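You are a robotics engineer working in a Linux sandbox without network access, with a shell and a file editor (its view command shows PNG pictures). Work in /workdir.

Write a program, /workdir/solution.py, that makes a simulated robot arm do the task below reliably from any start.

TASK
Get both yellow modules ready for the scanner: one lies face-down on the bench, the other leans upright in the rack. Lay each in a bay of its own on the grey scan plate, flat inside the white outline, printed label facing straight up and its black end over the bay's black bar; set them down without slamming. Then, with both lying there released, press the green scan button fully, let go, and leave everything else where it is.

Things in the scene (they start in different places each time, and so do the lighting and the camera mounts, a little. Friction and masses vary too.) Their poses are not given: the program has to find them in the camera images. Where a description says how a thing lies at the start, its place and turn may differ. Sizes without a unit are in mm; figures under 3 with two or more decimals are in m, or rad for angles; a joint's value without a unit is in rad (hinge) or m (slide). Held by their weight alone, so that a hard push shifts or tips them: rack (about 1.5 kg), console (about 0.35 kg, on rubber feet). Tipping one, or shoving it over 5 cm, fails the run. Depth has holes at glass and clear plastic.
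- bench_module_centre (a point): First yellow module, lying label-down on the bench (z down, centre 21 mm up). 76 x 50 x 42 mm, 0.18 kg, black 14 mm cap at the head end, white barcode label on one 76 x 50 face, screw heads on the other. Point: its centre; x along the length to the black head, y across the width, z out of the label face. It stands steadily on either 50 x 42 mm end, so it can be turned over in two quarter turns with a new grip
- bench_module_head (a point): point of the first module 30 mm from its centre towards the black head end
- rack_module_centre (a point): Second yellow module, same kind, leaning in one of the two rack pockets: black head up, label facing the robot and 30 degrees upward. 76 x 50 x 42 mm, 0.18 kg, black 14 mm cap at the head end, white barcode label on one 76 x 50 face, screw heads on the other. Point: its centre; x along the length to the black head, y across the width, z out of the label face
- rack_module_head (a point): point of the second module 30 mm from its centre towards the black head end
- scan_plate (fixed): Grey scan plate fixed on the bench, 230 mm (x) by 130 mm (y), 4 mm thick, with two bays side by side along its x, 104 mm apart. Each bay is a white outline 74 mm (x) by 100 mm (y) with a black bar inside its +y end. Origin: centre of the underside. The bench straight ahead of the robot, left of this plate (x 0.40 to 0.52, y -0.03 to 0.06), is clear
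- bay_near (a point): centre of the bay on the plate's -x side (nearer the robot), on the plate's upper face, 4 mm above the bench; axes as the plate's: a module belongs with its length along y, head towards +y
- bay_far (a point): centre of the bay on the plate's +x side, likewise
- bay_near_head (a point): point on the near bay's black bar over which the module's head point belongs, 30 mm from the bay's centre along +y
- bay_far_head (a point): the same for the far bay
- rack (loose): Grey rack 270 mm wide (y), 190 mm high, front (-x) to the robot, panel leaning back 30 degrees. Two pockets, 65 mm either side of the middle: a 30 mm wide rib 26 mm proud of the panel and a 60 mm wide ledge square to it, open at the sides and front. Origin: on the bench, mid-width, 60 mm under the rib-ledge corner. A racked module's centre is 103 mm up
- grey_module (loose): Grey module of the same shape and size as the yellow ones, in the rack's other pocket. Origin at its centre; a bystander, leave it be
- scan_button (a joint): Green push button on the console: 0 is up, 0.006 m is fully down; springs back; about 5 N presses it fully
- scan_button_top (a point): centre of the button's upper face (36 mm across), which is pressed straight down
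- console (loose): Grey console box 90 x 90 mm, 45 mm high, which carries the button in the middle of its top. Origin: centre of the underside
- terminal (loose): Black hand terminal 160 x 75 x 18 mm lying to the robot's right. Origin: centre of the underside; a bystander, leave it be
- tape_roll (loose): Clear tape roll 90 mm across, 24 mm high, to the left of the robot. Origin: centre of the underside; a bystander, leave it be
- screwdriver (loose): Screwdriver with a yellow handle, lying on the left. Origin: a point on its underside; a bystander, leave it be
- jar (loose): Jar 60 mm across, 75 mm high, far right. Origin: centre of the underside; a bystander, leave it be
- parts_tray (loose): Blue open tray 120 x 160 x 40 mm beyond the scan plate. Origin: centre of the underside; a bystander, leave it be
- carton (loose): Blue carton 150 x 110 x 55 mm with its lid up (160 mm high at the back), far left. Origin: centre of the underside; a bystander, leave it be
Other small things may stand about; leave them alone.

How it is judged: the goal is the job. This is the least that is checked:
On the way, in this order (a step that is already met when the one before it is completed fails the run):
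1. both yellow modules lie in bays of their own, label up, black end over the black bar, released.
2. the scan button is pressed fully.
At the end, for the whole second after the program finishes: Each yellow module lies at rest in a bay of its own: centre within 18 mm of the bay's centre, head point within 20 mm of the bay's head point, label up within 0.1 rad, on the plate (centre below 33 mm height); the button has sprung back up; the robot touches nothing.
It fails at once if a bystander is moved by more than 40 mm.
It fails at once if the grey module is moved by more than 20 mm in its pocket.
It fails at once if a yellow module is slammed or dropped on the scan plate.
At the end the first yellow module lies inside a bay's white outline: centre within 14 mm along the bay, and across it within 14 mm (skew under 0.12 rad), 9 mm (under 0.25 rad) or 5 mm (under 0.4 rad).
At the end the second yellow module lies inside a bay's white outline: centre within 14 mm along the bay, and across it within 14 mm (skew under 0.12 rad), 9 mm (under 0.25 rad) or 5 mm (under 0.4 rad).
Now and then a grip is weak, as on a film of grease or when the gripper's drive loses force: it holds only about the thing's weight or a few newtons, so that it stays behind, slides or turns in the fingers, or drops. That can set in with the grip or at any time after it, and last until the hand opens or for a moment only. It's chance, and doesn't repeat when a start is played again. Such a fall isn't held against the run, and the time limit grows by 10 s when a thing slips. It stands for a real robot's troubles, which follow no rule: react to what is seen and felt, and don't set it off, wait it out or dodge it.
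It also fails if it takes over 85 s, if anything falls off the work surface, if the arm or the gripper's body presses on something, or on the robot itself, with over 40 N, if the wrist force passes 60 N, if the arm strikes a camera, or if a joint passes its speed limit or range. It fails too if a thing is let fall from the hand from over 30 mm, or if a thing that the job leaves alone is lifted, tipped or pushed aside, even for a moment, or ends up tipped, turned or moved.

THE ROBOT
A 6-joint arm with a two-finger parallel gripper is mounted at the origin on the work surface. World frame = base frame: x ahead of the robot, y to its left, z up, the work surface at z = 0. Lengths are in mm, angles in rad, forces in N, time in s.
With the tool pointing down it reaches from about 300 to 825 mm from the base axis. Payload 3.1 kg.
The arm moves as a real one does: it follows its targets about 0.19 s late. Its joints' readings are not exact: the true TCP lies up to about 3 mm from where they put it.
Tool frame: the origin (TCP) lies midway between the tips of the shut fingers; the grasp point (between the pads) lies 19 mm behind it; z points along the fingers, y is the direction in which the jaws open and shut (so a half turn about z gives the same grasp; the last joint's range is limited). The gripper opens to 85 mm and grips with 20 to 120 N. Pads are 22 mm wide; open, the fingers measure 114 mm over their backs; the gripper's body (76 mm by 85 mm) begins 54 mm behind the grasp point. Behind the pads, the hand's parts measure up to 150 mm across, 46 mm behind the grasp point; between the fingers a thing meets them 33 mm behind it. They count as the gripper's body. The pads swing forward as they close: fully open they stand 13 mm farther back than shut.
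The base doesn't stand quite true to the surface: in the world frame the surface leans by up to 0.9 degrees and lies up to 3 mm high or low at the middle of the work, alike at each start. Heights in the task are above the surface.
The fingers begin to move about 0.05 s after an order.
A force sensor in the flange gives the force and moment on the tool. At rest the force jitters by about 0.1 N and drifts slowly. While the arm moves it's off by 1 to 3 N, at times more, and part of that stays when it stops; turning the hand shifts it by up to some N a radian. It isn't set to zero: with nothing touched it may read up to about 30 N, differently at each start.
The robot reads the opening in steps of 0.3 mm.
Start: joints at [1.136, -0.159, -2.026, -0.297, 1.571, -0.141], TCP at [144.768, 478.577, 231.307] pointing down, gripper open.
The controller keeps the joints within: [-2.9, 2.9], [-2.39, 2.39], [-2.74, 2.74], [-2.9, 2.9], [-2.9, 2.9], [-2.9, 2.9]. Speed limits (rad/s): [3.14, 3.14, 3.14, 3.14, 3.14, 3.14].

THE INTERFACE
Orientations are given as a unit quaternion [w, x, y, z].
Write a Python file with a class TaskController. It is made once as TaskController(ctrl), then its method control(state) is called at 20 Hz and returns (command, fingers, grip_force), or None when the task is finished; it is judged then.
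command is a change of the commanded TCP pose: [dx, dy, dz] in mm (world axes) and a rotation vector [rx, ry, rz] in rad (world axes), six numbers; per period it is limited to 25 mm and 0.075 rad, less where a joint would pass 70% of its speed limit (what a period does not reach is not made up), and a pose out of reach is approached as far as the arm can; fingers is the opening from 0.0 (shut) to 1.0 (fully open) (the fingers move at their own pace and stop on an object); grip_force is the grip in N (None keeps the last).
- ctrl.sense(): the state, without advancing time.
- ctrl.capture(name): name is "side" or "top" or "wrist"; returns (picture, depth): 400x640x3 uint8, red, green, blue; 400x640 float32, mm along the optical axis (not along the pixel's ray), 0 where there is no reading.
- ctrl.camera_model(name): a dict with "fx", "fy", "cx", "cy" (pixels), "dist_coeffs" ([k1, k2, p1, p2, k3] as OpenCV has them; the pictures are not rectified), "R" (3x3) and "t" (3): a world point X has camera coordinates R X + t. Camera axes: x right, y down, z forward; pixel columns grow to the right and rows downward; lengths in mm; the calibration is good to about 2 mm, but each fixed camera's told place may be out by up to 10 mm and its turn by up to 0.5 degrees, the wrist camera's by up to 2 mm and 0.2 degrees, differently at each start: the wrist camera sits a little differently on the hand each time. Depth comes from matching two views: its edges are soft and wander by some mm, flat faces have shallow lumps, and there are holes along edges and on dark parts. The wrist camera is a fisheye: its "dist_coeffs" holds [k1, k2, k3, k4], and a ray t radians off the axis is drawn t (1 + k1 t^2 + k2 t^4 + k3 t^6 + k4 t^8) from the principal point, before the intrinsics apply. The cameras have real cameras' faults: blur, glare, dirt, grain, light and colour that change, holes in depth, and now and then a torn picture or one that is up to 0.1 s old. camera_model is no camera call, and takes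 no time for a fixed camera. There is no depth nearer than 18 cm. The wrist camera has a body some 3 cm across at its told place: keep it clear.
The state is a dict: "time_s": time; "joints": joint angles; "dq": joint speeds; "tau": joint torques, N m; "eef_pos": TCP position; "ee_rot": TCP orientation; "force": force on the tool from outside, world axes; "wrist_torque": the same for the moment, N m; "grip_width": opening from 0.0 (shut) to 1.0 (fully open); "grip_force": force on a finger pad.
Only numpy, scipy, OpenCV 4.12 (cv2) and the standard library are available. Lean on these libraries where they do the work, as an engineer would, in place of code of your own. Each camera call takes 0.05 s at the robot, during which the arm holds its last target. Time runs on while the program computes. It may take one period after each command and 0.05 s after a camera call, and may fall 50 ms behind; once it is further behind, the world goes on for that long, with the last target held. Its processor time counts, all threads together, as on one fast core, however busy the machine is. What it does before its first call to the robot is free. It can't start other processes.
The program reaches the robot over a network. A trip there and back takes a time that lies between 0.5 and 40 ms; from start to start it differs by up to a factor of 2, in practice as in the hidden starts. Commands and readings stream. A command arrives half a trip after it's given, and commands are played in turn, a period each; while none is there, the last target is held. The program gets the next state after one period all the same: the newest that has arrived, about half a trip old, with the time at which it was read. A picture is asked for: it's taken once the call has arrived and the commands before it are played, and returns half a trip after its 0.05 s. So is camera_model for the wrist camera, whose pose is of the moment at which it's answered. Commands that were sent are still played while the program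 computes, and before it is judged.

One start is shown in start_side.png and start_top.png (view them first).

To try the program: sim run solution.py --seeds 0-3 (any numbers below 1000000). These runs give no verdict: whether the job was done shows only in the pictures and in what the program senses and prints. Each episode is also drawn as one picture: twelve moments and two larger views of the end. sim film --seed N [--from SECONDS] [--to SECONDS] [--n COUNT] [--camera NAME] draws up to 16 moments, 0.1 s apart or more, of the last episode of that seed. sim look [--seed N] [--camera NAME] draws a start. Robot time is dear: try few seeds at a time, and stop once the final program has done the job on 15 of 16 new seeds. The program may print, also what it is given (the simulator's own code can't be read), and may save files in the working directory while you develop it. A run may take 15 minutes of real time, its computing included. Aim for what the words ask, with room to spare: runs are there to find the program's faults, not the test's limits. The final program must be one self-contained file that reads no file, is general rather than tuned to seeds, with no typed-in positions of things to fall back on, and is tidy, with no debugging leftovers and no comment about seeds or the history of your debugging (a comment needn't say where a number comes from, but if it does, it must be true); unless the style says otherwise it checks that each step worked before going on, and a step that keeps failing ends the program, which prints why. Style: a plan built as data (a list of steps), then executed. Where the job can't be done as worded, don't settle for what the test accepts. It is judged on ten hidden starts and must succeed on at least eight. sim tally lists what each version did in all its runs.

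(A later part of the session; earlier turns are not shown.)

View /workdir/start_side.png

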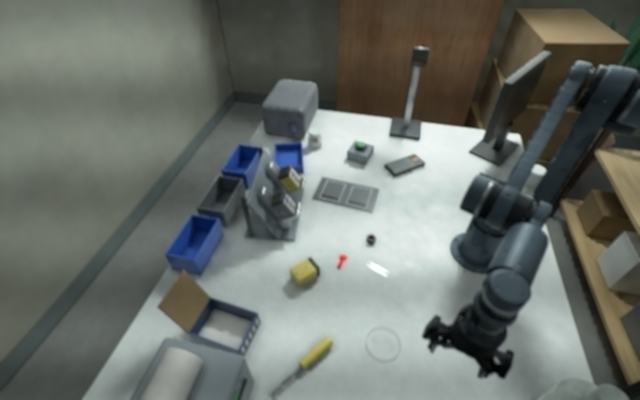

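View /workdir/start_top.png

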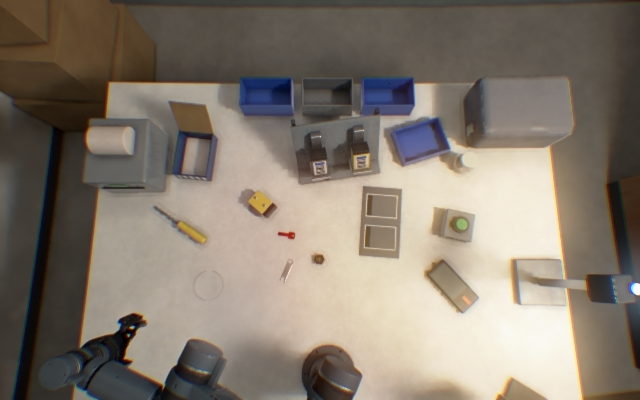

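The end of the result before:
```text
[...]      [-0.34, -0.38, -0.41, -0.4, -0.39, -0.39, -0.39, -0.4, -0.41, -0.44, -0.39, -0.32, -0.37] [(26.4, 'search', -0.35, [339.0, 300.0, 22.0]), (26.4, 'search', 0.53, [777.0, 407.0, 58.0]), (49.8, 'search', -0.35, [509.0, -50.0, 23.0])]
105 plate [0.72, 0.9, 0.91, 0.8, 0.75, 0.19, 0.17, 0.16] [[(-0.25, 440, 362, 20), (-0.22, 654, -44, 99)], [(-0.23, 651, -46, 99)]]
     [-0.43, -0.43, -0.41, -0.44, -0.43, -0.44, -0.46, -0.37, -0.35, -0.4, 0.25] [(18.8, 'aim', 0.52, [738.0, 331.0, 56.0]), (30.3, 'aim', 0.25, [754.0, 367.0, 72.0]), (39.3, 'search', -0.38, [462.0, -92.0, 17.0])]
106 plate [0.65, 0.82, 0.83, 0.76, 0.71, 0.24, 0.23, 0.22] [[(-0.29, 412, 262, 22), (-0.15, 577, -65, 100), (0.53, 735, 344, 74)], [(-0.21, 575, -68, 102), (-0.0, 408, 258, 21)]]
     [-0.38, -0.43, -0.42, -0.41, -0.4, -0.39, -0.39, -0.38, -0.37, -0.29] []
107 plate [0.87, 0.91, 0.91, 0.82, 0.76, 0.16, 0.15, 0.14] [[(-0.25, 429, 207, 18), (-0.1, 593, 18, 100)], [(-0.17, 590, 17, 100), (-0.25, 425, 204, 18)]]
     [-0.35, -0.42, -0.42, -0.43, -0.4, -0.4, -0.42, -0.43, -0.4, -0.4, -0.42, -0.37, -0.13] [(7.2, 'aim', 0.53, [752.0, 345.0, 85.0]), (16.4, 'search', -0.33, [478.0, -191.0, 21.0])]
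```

```bash
cd /workdir; cat > dev/t9.py <<'EOF'
from show import *
oi=Sighting.__init__; of=Sighting.fit; R=[]
def i(s,v,p):
    oi(s,v,p); r,g,b=[c[p] for c in v.colours]; s.st=(np.median(v.yellowness[p]),np.percentile(v.yellowness[p],85),np.median((g-b)/(r-b)),p.sum())
def f(s,e):
    r=of(s,e); R.append((seed,r[0],*r[1][:3,3],*s.st)); return r
Sighting.__init__=i; Sighting.fit=f
for seed in map(int,sys.argv[1:]):
    L,P,E=load(seed); b=Bench([p['v'] for p in P[1:3]])
    for p in P[1:-2]:
        if p['hold'] is None: find_modules(p['v'],b,p['mods'] or ())
R=np.array(R); lid=(R[:,2]>715)&(R[:,3]>280); good=~lid&(R[:,1]<.05)
print(R[lid].round(2)); print(np.percentile(R[good][:,5:8],[0,2,10,50,100],axis=0)); print(R[~lid&~good].round(2))
EOF
export OPENBLAS_NUM_THREADS=1; python3 dev/t9.py 8 16 21 24 27 100 101 102 103 104 105 106 107
```

```text
[[    8.      -0.06   777.41   388.39    58.52     1.17     1.22     0.43   993.  ]
 [    8.      -0.43   758.14   340.29    71.44     1.17     1.22     0.43   229.  ]
 [   21.       0.01   766.41   411.88    70.38     1.25     1.38     0.47  5448.  ]
 [   21.      -0.27   767.99   393.25    70.53     1.44     1.49     0.5    759.  ]
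 [   24.      -0.11   799.21   376.46    84.67     1.51     1.55     0.72   696.  ]
 [   27.       0.48   784.41   448.5     75.19     1.21     1.28     0.43 10341.  ]
 [   27.       0.44   811.81   431.39   119.71     1.16     1.23     0.42 10036.  ]
 [   27.       0.4    788.61   434.27    76.04     1.25     1.32     0.43  9524.  ]
 [  100.       0.12   726.     370.58    61.45     1.45     1.54     0.55   227.  ]
 [  100.       0.06   728.4    376.32    65.56     1.56     1.59     0.57  3387.  ]
 [  101.       0.24   811.02   404.87   125.18     1.6      1.65     0.56   222.  ]
 [  102.       0.22   773.47   351.94    67.77     1.24     1.3      0.5   6668.  ]
 [  102.      -0.22   762.63   296.64    66.53     1.23     1.25     0.51  1098.  ]
 [  102.       0.4    774.69   357.09    65.26     1.16     1.24     0.52  6139.  ]
 [  103.       0.08   798.69   425.01    70.48     1.51     1.55     0.49  4745.  ]
 [  104.      -0.27   776.86   406.71    57.94     1.49     1.58     0.53   275.  ]
 [  105.      -0.18   737.68   331.4     56.42     1.12     1.13     0.48   167.  ]
 [  105.      -0.35   754.06   367.4     71.97     1.17     1.17     0.49   447.  ]
 [  106.      -0.07   735.03   343.66    73.78     1.21     1.29     0.45    89.  ]
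 [  107.      -0.07   751.69   345.11    84.82     1.29     1.3      0.45   287.  ]]
[[1.023 1.031 0.364]
 [1.82  2.338 0.708]
 [2.138 2.708 0.759]
 [2.704 3.195 0.86 ]
 [3.685 3.894 1.016]]
[[   21.       0.91   331.27 -1497.23    14.45     1.26     1.3      0.38  4052.  ]
 [  106.       0.6   -901.3    521.43   196.82     1.12     1.27     0.48   140.  ]]
```

```bash
cd /workdir; PYTHONPATH=dev python3 - <<'EOF'
from ed import *
rep('''        patch[free] = members
''','''        patch[free] = members
        red, green, blue = (channel[patch] for channel in view.colours)
        if np.median((green - blue) / (red - blue)) < 0.6:  # brown, like cardboard
            keep &= ~members
            continue
''')
save()
EOF
cat solution.py; awk 'length>120' solution.py
```

```text
"""Lay two yellow modules label-up in the scan plate's bays, then press the scan button.

The job is a list of steps (Job.plan). Each step checks its own result, and one that keeps
failing ends the program with the reason printed. A module reaches its bay by transfers: it is
picked with a slanted grip and set down turned, if need be first on its end on the clear part of
the bench. Every transfer is checked for the whole arm against a map made from the depth pictures.

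Lengths are in mm, angles in rad, and poses are 4 x 4 matrices in the world frame.
"""
import itertools
from dataclasses import dataclass
from functools import cached_property, partial
from typing import Callable

import cv2
import numpy as np
from scipy import ndimage, optimize, spatial
from scipy.spatial.transform import Rotation

cv2.setNumThreads(1)

PERIOD = 0.05
UP = np.array([0.0, 0.0, 1.0])

# Arm and hand
SHOULDER_HEIGHT, UPPER_ARM, FOREARM = 234.23, 338.05, 356.35
WRIST_OFFSET, WRIST_LINK, TOOL_LENGTH = 70.29, 207.65, 232.51
START_TCP, START_YAW = (144.768, 478.577, 231.307), 1.277
FULL_OPENING, OPENING = 85.0, 72.0
GRIP_FORCE = 70.0
GRIP_DEPTH = 44.0  # how far behind the TCP a held module may reach
MAX_TILT = np.radians(61)

# Things
HALF = np.array([38.0, 25.0, 21.0])  # half size of a module
CORNERS = HALF * list(itertools.product((-1, 1), repeat=3))
CAP_START = 24.0  # the black cap covers module x from here on
PLATE_HALF, PLATE_THICKNESS, BAY_OFFSETS = (115, 65), 4.0, (-52, 52)
BUTTON_RADIUS, BUTTON_TRAVEL = 18.0, 6.0
CLEAR_MIDDLE, CLEAR_HALF = (460.0, 15.0), (60.0, 45.0)  # the part of the bench that the task says is clear

# Motion
STANDOFF, HOVER = 100.0, 35.0
FAST, APPROACH, LOWER, CREEP = 420.0, 140.0, 50.0, 14.0  # mm/s
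TURN_SPEED, JOINT_SPEED = 1.35, 1.8  # rad/s
LEAST_CLEARANCE, GOOD_CLEARANCE = 3.0, 18.0
TOUCH_FORCE, PRESS_FORCE, BUMP_FORCE = 3.5, 10.0, 18.0


class StepFailed(Exception):
    """A step did not have the result it should have."""


class Replan(Exception):
    """The scene is not as planned for, but it is known and the hand is free."""


class JobFailed(Exception):
    """A step kept failing, or there is no safe way to go on."""


# ---------------------------------------------------------------- geometry

def pose(rotation=np.eye(3), position=(0, 0, 0)):
    """Pose(s) from rotation matrices and positions."""
    rotation, position = np.asarray(rotation), np.asarray(position)
    out = np.zeros(np.broadcast_shapes(rotation.shape[:-2], position.shape[:-1]) + (4, 4))
    out[..., :3, :3], out[..., :3, 3], out[..., 3, 3] = rotation, position, 1
    return out


def turn(rotvec):
    return Rotation.from_rotvec(rotvec).as_matrix()


def raised(poses, height):
    return pose(position=height * UP) @ poses


def backed_off(tools, distance):
    return tools @ pose(position=-distance * UP)


def to_world(poses, points):
    return points @ np.swapaxes(poses[..., :3, :3], -1, -2) + poses[..., None, :3, 3]


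def to_local(frame, points):
    return (points - frame[:3, 3]) @ frame[:3, :3]


def difference(a, b):
    """Distance and angle between two poses."""
    cosine = (np.sum(a[:3, :3] * b[:3, :3]) - 1) / 2
    return np.linalg.norm(a[:3, 3] - b[:3, 3]), np.arccos(np.clip(cosine, -1, 1))


def module_distance(module, points):
    """Signed distance of points from a module's surface."""
    excess = np.abs(to_local(module, points)) - HALF
    return np.linalg.norm(np.maximum(excess, 0), axis=-1) + np.minimum(excess.max(-1), 0)


def half_height(module):
    """How far a module's centre lies above its lowest corner."""
    return np.abs(module[..., 2, :3]) @ HALF


def levelled(module):
    """The nearest pose that lies flat on a face, and the angle to it."""
    axis = np.argmax(np.abs(module[2, :3]))
    normal = module[:3, axis] * np.sign(module[2, axis])
    correction, _ = Rotation.align_vectors([UP], [normal])
    return pose(correction.as_matrix() @ module[:3, :3], module[:3, 3]), correction.magnitude()


BOX_TURNS = Rotation.create_group("O").as_matrix().round()
POINT_DOWN = np.diag([1.0, -1.0, -1.0])


# ---------------------------------------------------------------- arm model

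def solve_arm(tools):
    """Joint angles for tool poses, whether they are usable, and points along the arm."""
    x, y, z, tcp = (tools[..., :3, i] for i in range(4))
    hand_root = tcp - TOOL_LENGTH * z
    radius = np.maximum(np.hypot(hand_root[..., 0], hand_root[..., 1]), WRIST_OFFSET)
    q1 = np.arctan2(hand_root[..., 1], hand_root[..., 0]) - np.arcsin(WRIST_OFFSET / radius)
    outward = np.stack([np.cos(q1), np.sin(q1), 0 * q1], -1)
    sideways = np.cross(UP, outward)

    def direction(angle):
        return np.sin(angle)[..., None] * outward + np.cos(angle)[..., None] * UP

    pitch = np.arctan2(-z[..., 2], np.sum(z * outward, -1))
    link = direction(pitch)
    q5 = np.arccos(np.clip(-np.sum(z * sideways, -1), -1, 1))
    q6 = np.arctan2(-np.sum(link * y, -1), np.sum(link * x, -1))
    wrist = hand_root - WRIST_LINK * link
    reach, rise = np.sum(wrist * outward, -1), wrist[..., 2] - SHOULDER_HEIGHT
    cosine = (reach**2 + rise**2 - UPPER_ARM**2 - FOREARM**2) / (2 * UPPER_ARM * FOREARM)
    bend = np.arccos(np.clip(cosine, -1, 1))
    q2 = np.arctan2(reach, rise) - np.arctan2(FOREARM * np.sin(bend), UPPER_ARM + FOREARM * np.cos(bend))
    joints = np.stack([q1, q2, -bend, pitch - q2 - bend, q5, q6], -1)
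    usable = ((bend > 0.4) & (bend < 2.62) & (np.abs(q5 - np.pi / 2) < 1.15) & (np.abs(q6) < 2.8)
              & ((reach > 135) | (rise > 150)))

    elbow = SHOULDER_HEIGHT * UP + UPPER_ARM * direction(q2)
    drum = wrist - WRIST_OFFSET * sideways
    points = ([drum + share * (elbow - drum) + 12 * sideways for share in (0.15, 0.27, 0.4, 0.55)]
              + [drum + along * sideways for along in (-40, -10, 20, 50, 75)]
              + [wrist + along * link for along in (50, 90, 130, 170)]
              + [tcp - behind * z for behind in (160, 195, 232, 268)])
    return joints, usable, np.stack(points, -2)


ARM_RADII = np.repeat([35.0, 48.0, 40.0, 42.0], [4, 5, 4, 4]) + 6  # with a margin


def hand_spheres():
    """Spheres (x, y, z, radius) that cover the hand at OPENING, and its camera."""
    quarter = [(4.5, 43, -15, 8), (4.5, 43, -27, 8), (4.5, 43, -39, 8),  # pad
               (0, 47, -55, 15), (0, 57, -62, 12), (0, 57, -80, 12), (0, 55, -100, 15),  # links
               (9, 32, -68, 11), (28, 0, -83, 10), (26, 25, -83, 10),  # palm
               (18, 22, -95, 21), (0, 15, -125, 40)]
    spheres = {(a * x, b * y, z, r) for x, y, z, r in quarter for a in (-1, 1) for b in (-1, 1)}
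    return np.array(sorted(spheres) + [(68, 8, -140, 30)], float)


HAND = hand_spheres()
LOAD = np.array([(*p, 12.0) for p in itertools.product((-29, 0, 29), (-16, 16), (-12, 12))])


def tool_pose(coords):
    """Tool poses from rows of (x, y, z, tilt about x, tilt about y, yaw)."""
    coords = np.asarray(coords, float)
    tilt = turn(coords[..., [3, 4, 5]] * [1, 1, 0])
    return pose(tilt @ turn(coords[..., 5:] * UP) @ POINT_DOWN, coords[..., :3])


def tool_coords(tool):
    """Inverse of tool_pose, with the yaw unwound to suit the last joint's range."""
    tilt, _ = Rotation.align_vectors([tool[:3, 2]], [-UP])
    x = tilt.inv().apply(tool[:3, 0])
    joints = solve_arm(tool)[0]
    near = joints[0] - joints[5]
    yaw = near + (np.arctan2(x[1], x[0]) - near + np.pi) % (2 * np.pi) - np.pi
    return np.r_[tool[:3, 3], tilt.as_rotvec()[:2], yaw]


def trajectory(corners, speed):
    """Tool poses, one a period, that pass smoothly along rows of tool coordinates within the speed limits."""
    path = np.vstack([np.linspace(a, b, 12, endpoint=False) for a, b in itertools.pairwise(corners)]
                     + [corners[-1]])
    tools = tool_pose(path)
    rotations = Rotation.from_matrix(tools[:, :3, :3])
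    durations = np.max([np.linalg.norm(np.diff(path[:, :3], axis=0), axis=1) / speed,
                        (rotations[1:] * rotations[:-1].inv()).magnitude() / TURN_SPEED,
                        np.abs(np.diff(solve_arm(tools)[0], axis=0)).max(1) / JOINT_SPEED], 0)
    times = np.r_[0, np.cumsum(durations + 1e-6)]
    ramp = 1 + int(speed / 90)
    ticks = np.arange(1 - ramp, np.ceil(times[-1] / PERIOD) + ramp + 1) * PERIOD
    samples = np.stack([np.interp(ticks, times, column) for column in path.T], -1)
    return tool_pose(ndimage.uniform_filter1d(samples, 2 * ramp + 1, axis=0, mode="nearest"))


# ---------------------------------------------------------------- cameras

class Lens:
    """Pixel rays and projection of one camera."""

    def __init__(self, model, fisheye):
        self.fisheye = fisheye
        self.matrix = np.array([[model["fx"], 0, model["cx"]], [0, model["fy"], model["cy"]], [0, 0, 1.0]])
        self.distortion = np.array(model["dist_coeffs"], float)
        pixels = np.dstack(np.meshgrid(np.arange(640.0), np.arange(400.0))).reshape(-1, 1, 2)
        undistort = cv2.fisheye.undistortPoints if fisheye else cv2.undistortPoints
        flat = undistort(pixels, self.matrix, self.distortion).reshape(400, 640, 2)
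        self.rays = np.dstack([flat, np.ones((400, 640))]).astype(np.float32)

    def project(self, points):
        """Pixels of points in the camera's frame."""
        rays = (points / np.maximum(points[..., 2:], 1.0)).reshape(-1, 1, 3)
        if self.fisheye:
            pixels = cv2.fisheye.distortPoints(rays[..., :2].copy(), self.matrix, self.distortion)
        else:
            pixels, _ = cv2.projectPoints(rays, np.zeros(3), np.zeros(3), self.matrix, self.distortion)
        return pixels.reshape(*points.shape[:-1], 2)


class View:
    """One picture with its depth and the camera's pose."""

    FINGER_ROW = 255  # the hand can hide the wrist picture from this row down

    def __init__(self, picture, depth, model, lens):
        self.picture, self.depth, self.lens = picture, depth, lens
        self.camera = np.linalg.inv(pose(model["R"], model["t"]))
        self.origin = self.camera[:3, 3]

    @cached_property
    def rays(self):
        return cv2.transform(self.lens.rays, self.camera[:3, :3])

    @cached_property
    def points(self):
        return self.rays * self.depth[..., None] + self.origin.astype(np.float32)

    @cached_property
    def solid(self):
        """Pixels with a depth that is not smeared across an edge."""
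        kernel = np.ones((3, 3), np.uint8)
        nearest = cv2.erode(np.where(self.depth > 0, self.depth, np.float32(1e4)), kernel)
        return (self.depth > 0) & (cv2.dilate(self.depth, kernel) - nearest < 0.025 * self.depth)

    @cached_property
    def colours(self):
        """Red, green and blue, balanced on the picture's bright and nearly grey parts."""
        picture = cv2.medianBlur(self.picture, 3).astype(np.float32)
        sample = picture[::8, ::8].reshape(-1, 3)
        grey = sample[sample.min(1) > 0.62 * sample.max(1)]
        if len(grey) > 50:
            picture /= np.median(grey[grey[:, 1] >= np.median(grey[:, 1])], axis=0) + 1
        else:
            picture /= 128
        return cv2.split(picture)

    @cached_property
    def yellowness(self):
        """Over 1 where a pixel may be yellow, even under glare; over 2.2 where it surely is."""
        red, green, blue = self.colours
        return (np.minimum(red, green) - blue) / (0.09 * np.maximum(red, green) + 0.04) * (green > 0.66 * red)

    @cached_property
    def yellow(self):
        return self.yellowness > 1

    @cached_property
    def green(self):
        red, green, blue = self.colours
        return green - np.maximum(red, blue) > 0.04 * green + 0.02

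    def project(self, points):
        return self.lens.project(to_local(self.camera, points)).astype(np.float32)


def filled_hull(mask):
    out = np.zeros(mask.shape, np.uint8)
    if mask.any():
        cv2.fillConvexPoly(out, cv2.convexHull(cv2.findNonZero(mask.astype(np.uint8))), 1)
    return out > 0


class Bench:
    """The work surface as a plane, fitted to depth."""

    def __init__(self, views):
        points = np.vstack([view.points[::6, ::6][view.solid[::6, ::6]] for view in views])
        points = points[(np.abs(points - [480, 0, 0]) < [280, 520, 25]).all(1)]
        if len(points) < 500:
            raise StepFailed("the bench does not show in the depth pictures")
        rows = np.c_[points[:, :2], np.ones(len(points))]
        self.plane = np.array([0, 0, np.median(points[:, 2])])
        for band in (10, 6, 4, 3):
            near = np.abs(rows @ self.plane - points[:, 2]) < band
            self.plane = np.linalg.lstsq(rows[near], points[near, 2], rcond=None)[0]

    def level(self, points):
        """The bench's z under the points."""
        return points[..., 0] * self.plane[0] + points[..., 1] * self.plane[1] + self.plane[2]

    def height(self, points):
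        return points[..., 2] - self.level(points)

    def point(self, xy, height):
        return np.concatenate([xy, self.level(xy)[..., None] + height], -1)


# ---------------------------------------------------------------- finding the plate and the button

def plate_template(yaw, cell, size):
    """The plate's brightness on a square grid with rows along x and columns along y."""
    drawing = np.ones((320, 320), np.float32)

    def paint(x, y, half_x, half_y, shade):
        drawing[160 + x - half_x:160 + x + half_x, 160 + y - half_y:160 + y + half_y] = shade

    paint(0, 0, *PLATE_HALF, 0.6)
    for offset in BAY_OFFSETS:
        paint(offset, 0, 39, 52, 1.1)
        paint(offset, 0, 35, 48, 0.6)
        paint(offset, 40, 35, 8, 0.35)
    drawing = cv2.GaussianBlur(drawing, None, 0.6 * cell)
    warp = cv2.getRotationMatrix2D((159.5, 159.5), np.degrees(yaw), 1 / cell)
    warp[:, 2] += (size - 320) / 2
    return cv2.warpAffine(drawing, warp, (size, size), borderValue=1.0)


def fine_detail(image, known, cell):
    """Log brightness without its slow changes, so that light and shadow do not count."""
    weight = known.astype(np.float32)
    log = np.log(image) * weight
    sigma = 7 / cell
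    return (log - cv2.GaussianBlur(log, None, sigma) / (cv2.GaussianBlur(weight, None, sigma) + 1e-4)) * weight


def plan_view(view, bench, middle, cell, size):
    """Fine detail of a square of the plate's plane; rows run along x and columns along y."""
    steps = (np.arange(size) - (size - 1) / 2) * cell
    grid = np.dstack(np.meshgrid(middle[0] + steps, middle[1] + steps, indexing="ij"))
    pixels = view.project(bench.point(grid, PLATE_THICKNESS))
    grey = cv2.GaussianBlur(cv2.cvtColor(view.picture, cv2.COLOR_RGB2GRAY), None, 0.7).astype(np.float32) + 4
    hidden = (view.depth > 0) & (bench.height(view.points) > 22)
    if view.lens.fisheye:
        hidden[View.FINGER_ROW:] |= view.depth[View.FINGER_ROW:] == 0
    hidden = cv2.dilate(hidden.astype(np.uint8), np.ones((5, 5), np.uint8))
    known = cv2.remap(hidden, pixels, None, cv2.INTER_NEAREST, borderValue=1) == 0
    return fine_detail(cv2.remap(grey, pixels, None, cv2.INTER_LINEAR, borderValue=1.0), known, cell)
< truncated lines 359-1060 >
...e arm cut out of its depth."""
        view = self.robot.look("top")
        arm = np.vstack([solve_arm(self.robot.tool)[2], self.robot.tool[:3, 3]])
        high = view.solid & (view.points[..., 2] > 80)
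        view.solid[high] = spatial.KDTree(arm[:, :2]).query(view.points[high][:, :2])[0] > 110
        self.overview = view
        yield

    def survey(self):
        """Look over the bench from high up until the plate, the button and both modules have been seen."""
        views, fits, missing = [], [], []
        for tool in SURVEY_POSES:
            yield from self.robot.move_straight(tool, FAST)
            views.append(self.robot.look())
            self.bench = Bench(views)
            fits += find_modules(views[-1], self.bench)
            if len(views) < 2:
                continue
            if self.plate is None:
                self.plate = find_plate(views[-1], self.bench)
            if self.button is None:
                self.button = find_button(views[-1], self.bench)
            self.modules = []
            for cost, module in sorted(fits, key=lambda fit: fit[0]):
                if cost < GOOD_FIT and all(difference(module, known)[0] > 40 for known in self.modules):
                    self.modules.append(module)
            del self.modules[2:]
            missing = [name for name, absent in (("the scan plate", self.plate is None),
                                                 ("the scan button", self.button is None),
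                                                 ("both yellow modules", len(self.modules) < 2)) if absent]
            if not missing:
                self.map_obstacles(views)
                return
        raise StepFailed(f"could not find {' or '.join(missing)}")

    def map_obstacles(self, views):
        top_bench = Bench([self.overview])
        top_plate = find_plate(self.overview, top_bench, self.plate)
        # The plate shows how far the top camera's calibration is out.
        error = np.zeros(3) if top_plate is None else (top_plate - self.plate)[:3, 3]
        top_cloud = scenery(self.overview, top_bench, pose(position=error) @ self.modules, 13) - error * (1, 1, 0)
        clouds = [scenery(view, self.bench, self.modules, 6) for view in views]
        self.obstacles = Obstacles(self.bench, clouds, top_cloud, self.modules)

    def travel(self, tool):
        """Go to a pose along a clear path, with or without a module in the hand."""
        if self.hold is None:
            tools = self.obstacles.path(self.robot.target, tool, self.modules)
            yield from self.robot.follow(tools)
        else:
            tools = self.obstacles.path(self.robot.target, tool, self.others, self.hold)
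            yield from self.robot.follow(tools, check=self.feel_grip)

    def observe(self, anywhere=False):
        """Update the active module's pose from where the camera is; False if it is not seen."""
        for _ in range(2):
            fits = find_modules(self.robot.look(), self.bench, self.modules, None if anywhere else self.module[:3, 3])
            seen = [module for cost, module in sorted(fits, key=lambda fit: fit[0]) if cost < GOOD_FIT]
            moves = [difference(module, self.others[0]) for module in seen]
            if seen and min(moves)[0] < (120 if len(seen) > 1 else 35):
                nearest = moves.index(min(moves))
                other = seen.pop(nearest)
                if anywhere and (moves[nearest][0] > 8 or moves[nearest][1] > 0.15):
                    self.modules[1 - self.active] = other
            if seen:
                self.modules[self.active] = seen[0]
                return True
        return False

    def viewpoint(self, point):
        """A tool pose from which the wrist camera has a good view of the bench round a point."""
        x, y, _ = point
        yaws = np.arctan2(y, x) + np.array([0, -1.5, 1.5])
        tools = tool_pose([(x - 20 * np.cos(yaw), y - 20 * np.sin(yaw), height, 0, 0, yaw)
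                           for height in (220, 280, 340) for yaw in yaws])
        costs = (gap_cost(self.obstacles.clearance(tools, self.modules)) + tools[:, 2, 3] / 100
                 + travel_time(solve_arm(self.robot.target)[0], solve_arm(tools)[0]))
        return tools[costs.argmin()] if costs.min() < np.inf else SURVEY_POSES[0]

    def search(self):
        """Find the active module again: where it was last known first, then all over the bench."""
        for tool in [self.viewpoint(self.module[:3, 3]), *SURVEY_POSES]:
            yield from self.travel(tool)
            if self.observe(anywhere=True):
                return
        raise JobFailed("A yellow module is nowhere to be seen.")

    # ---- moving a module

    def lay_modules(self):
        while True:
            while transfer := self.next_transfer():
                self.transfers += 1
                if self.transfers > MAX_TRANSFERS:
                    raise JobFailed(f"The modules are not in their bays after {MAX_TRANSFERS} transfers.")
                try:
                    yield from execute(self.transfer_plan(transfer))
                except Replan as reason:
                    print(f"planning anew: {reason}")
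            yield from self.inspect_bays()
            if len(self.waiting()) == 0:
                return

    def waiting(self):
        """Indices of the modules that are not in a bay yet."""
        return [i for i, module in enumerate(self.modules) if not any(lies_in(module, bay) for bay in self.bays)]

    def next_transfer(self):
        """Share out the bays, make the easier module the active one and return its next transfer."""
        waiting, bays = self.waiting(), self.bays
        if not waiting:
            return None
        options = {}
        for i in waiting:
            other = self.modules[1 - i]
            free = [b for b in range(2) if len(away_from(bays[[b]], [other]))]
            if free:
                transfers = plan_transfers(self.obstacles, self.robot.target, self.modules[i], self.plate,
                                           bays[free], [other])
                options.update({(i, b): transfer for b, transfer in zip(free, transfers) if transfer})
        if not options:
            raise StepFailed("there is no clear way to take a module to a bay")

        def total_cost(key):
            partner = options.get((1 - key[0], 1 - key[1]))
            return 1.01 * options[key].cost + (partner.cost if partner else 100)

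        choice = min(options, key=total_cost)
        self.active = choice[0]
        return options[choice]

    def aim(self, grip):
        expected = self.module
        yield from self.travel(backed_off(expected @ grip, STANDOFF))
        if not self.observe():
            raise StepFailed("it is not to be seen")
        distance, angle = difference(self.module, expected)
        tools = np.array([backed_off(self.module @ grip, gap) for gap in (0, STANDOFF / 2)])
        if distance > 15 or angle > 0.2 or self.obstacles.clearance(tools, self.others).min() < 0:
            raise Replan("a module does not lie as was thought")

    def reach(self, grip):
        tools = [self.robot.target, backed_off(self.module @ grip, 60), self.module @ grip]
        yield from self.robot.follow(trajectory([tool_coords(tool) for tool in tools], APPROACH), force_limit=10)

    def pick_up(self, grip):
        """Grip the module and lift it a little. A grip that feels weak is made anew on the spot."""
        tool, hold = self.robot.target, np.linalg.inv(grip)
        for _ in range(3):
            yield from self.robot.close_on(gripped_width(hold))
            if abs(self.robot.width - gripped_width(hold)) > 4:
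                raise StepFailed("it is not between the fingers")
            if self.robot.grips_firmly:
                self.hold, self.weakened, self.suspect = hold, False, False
                yield from self.robot.move_straight(raised(tool, HOVER), APPROACH, check=self.feel_grip)
                slide, turned = self.measure_slip()
                if slide > 6 or turned:
                    raise StepFailed("it is slipping in the fingers")
                if self.robot.grips_firmly:
                    return
                yield from self.robot.descend(HOVER - slide, 6, TOUCH_FORCE, unsure=self.feel_grip)
                if self.measure_slip()[1]:
                    raise StepFailed("it has turned in the fingers")
                self.hold = None
            print("the grip feels weak; gripping again")
            yield from self.robot.open()
            yield from self.robot.move_straight(tool, LOWER)
        raise StepFailed("the grip stays weak")

    def feel_grip(self):
        """Whether the grip has been weak; fails if the fingers have shut on nothing."""
        if not self.robot.grips_firmly:
            self.weakened = self.suspect = True
        if abs(self.robot.width - gripped_width(self.hold)) > 5:
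            held, self.hold = self.robot.tool @ self.hold, None
            if not self.over_its_place(held):
                self.modules[self.active] = raised(held, half_height(held) - self.bench.height(held[:3, 3]))
            raise StepFailed("it has slipped out of the fingers")
        return self.suspect

    def over_its_place(self, held):
        return np.linalg.norm((held - self.module)[:2, 3]) < 12 and difference(held, self.module)[1] < 0.3

    def measure_slip(self):
        """How far the module has slid in the hand, and whether it has turned; updates the hold.

        After a grip that has felt weak, slighter evidence in the wrist picture is believed.
        """
        self.feel_grip()
        needed, self.weakened = 0.015 if self.weakened else 0.13, False
        for _ in range(2):
            seen, evidence = fit_held_module(self.robot.look(), self.robot.tool, self.hold)
            if seen is not None and evidence < needed:
                return 0.0, False
        if seen is None:
            raise StepFailed("it has moved out of sight in the fingers")
        slide, angle = difference(seen, self.hold)
        turned = angle > 0.13
        self.suspect = True
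        self.hold = seen if turned else pose(self.hold[:3, :3], seen[:3, 3])
        return slide, turned

    def carry(self, target):
        """Bring the module over its target, making up for a short slide on the way."""
        for _ in range(2):
            tool = target @ np.linalg.inv(self.hold)
            if self.obstacles.clearance(tool[None], self.others)[0] < 0:
                raise StepFailed("it cannot be set down there as it is held")
            yield from self.travel(raised(tool, HOVER))
            slide, turned = self.measure_slip()
            if turned or slide > 20:
                break
            if slide < 4 or np.linalg.norm((self.robot.target @ self.hold - target)[:2, 3]) < 4:
                return
        raise StepFailed("it is slipping in the fingers")

    def lower(self, target):
        for _ in range(2):
            gap = (self.robot.target @ self.hold - target)[2, 3]
            yield from self.robot.descend(gap, 9, TOUCH_FORCE, unsure=self.feel_grip)
            if self.measure_slip()[1]:
                raise StepFailed("it has turned in the fingers")
            if (self.robot.tool @ self.hold - target)[2, 3] < (10 if self.suspect else 7):
                return
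        raise StepFailed("it is held up above the surface")

    def release(self):
        self.modules[self.active] = self.robot.tool @ self.hold
        self.hold = None
        yield from self.robot.open()
        yield from self.robot.move_straight(backed_off(self.robot.target, STANDOFF), 2 * APPROACH)
        if not self.observe():
            raise StepFailed("it is not where it was put")

    def inspect_bays(self):
        """Measure the plate and both modules afresh from above."""
        yield from self.travel(self.viewpoint(self.plate[:3, 3]))
        plate = find_plate(self.robot.look(), self.bench, self.plate)
        self.plate = self.plate if plate is None else plate
        for index in range(2):
            self.active = index
            if not self.observe():
                raise StepFailed("a module is missing from its bay")

    # ---- when something has gone wrong

    def rise(self):
        if self.robot.target[2, 3] < 200:
            yield from self.robot.move_straight(raised(self.robot.target, 70), APPROACH, force_limit=45)

    def recover(self):
        """Set down whatever is still in the hand, get clear, and find the module again."""
        yield from self.robot.settle()
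        if self.hold is not None:
            yield from execute([Step("put the module down", self.put_down), Step("let go of it", self.release)])
        else:
            yield from self.robot.open()
            yield from self.rise()
            yield from self.search()

    def put_down(self):
        """Put the module back if it has hardly left its place, or else on the handiest free spot."""
        self.suspect = True
        self.feel_grip()
        held = self.robot.tool @ self.hold
        if self.over_its_place(held):
            gap = (held - self.module)[2, 3]
        else:
            target = plan_set_down(self.obstacles, self.robot.target, self.hold, self.module, self.plate, self.others)
            if target is None:
                raise JobFailed("There is nowhere to set down a module that has slipped.")
            if self.bench.height(held[:3, 3]) - half_height(held) < HOVER / 2:
                yield from self.robot.move_straight(raised(self.robot.target, HOVER), APPROACH)
            yield from self.travel(raised(target @ np.linalg.inv(self.hold), HOVER))
            gap = HOVER
        yield from self.robot.descend(gap, 8, TOUCH_FORCE, unsure=self.feel_grip)

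    # ---- the button

    def press_button(self):
        self.robot.opening = 0
        tool = self.viewpoint(self.button)
        tool = pose(tool[:3, :3], self.button + 80 * UP)
        yield from self.travel(tool)
        button = find_button(self.robot.look(), self.bench)
        if button is None or np.linalg.norm(button - self.button) > 25:
            raise StepFailed("the button is not to be seen")
        self.button = button
        yield from self.robot.move_straight(pose(tool[:3, :3], button + 15 * UP), APPROACH)
        pressed = yield from self.robot.descend(15, BUTTON_TRAVEL + 12, PRESS_FORCE)
        yield from self.robot.wait(0.15)
        depth = button[2] - self.robot.tool[2, 3]
        yield from self.robot.move_straight(tool, APPROACH, force_limit=45)
        if not pressed or abs(depth - BUTTON_TRAVEL) > 6:
            raise StepFailed("the button did not go down to its stop")


class TaskController:
    def __init__(self, ctrl):
        self.robot = Robot(ctrl)
        self.script = Job(self.robot).run()

    def control(self, state):
        self.robot.state = state
        for _ in self.script:
            return self.robot.command()
        return None
```

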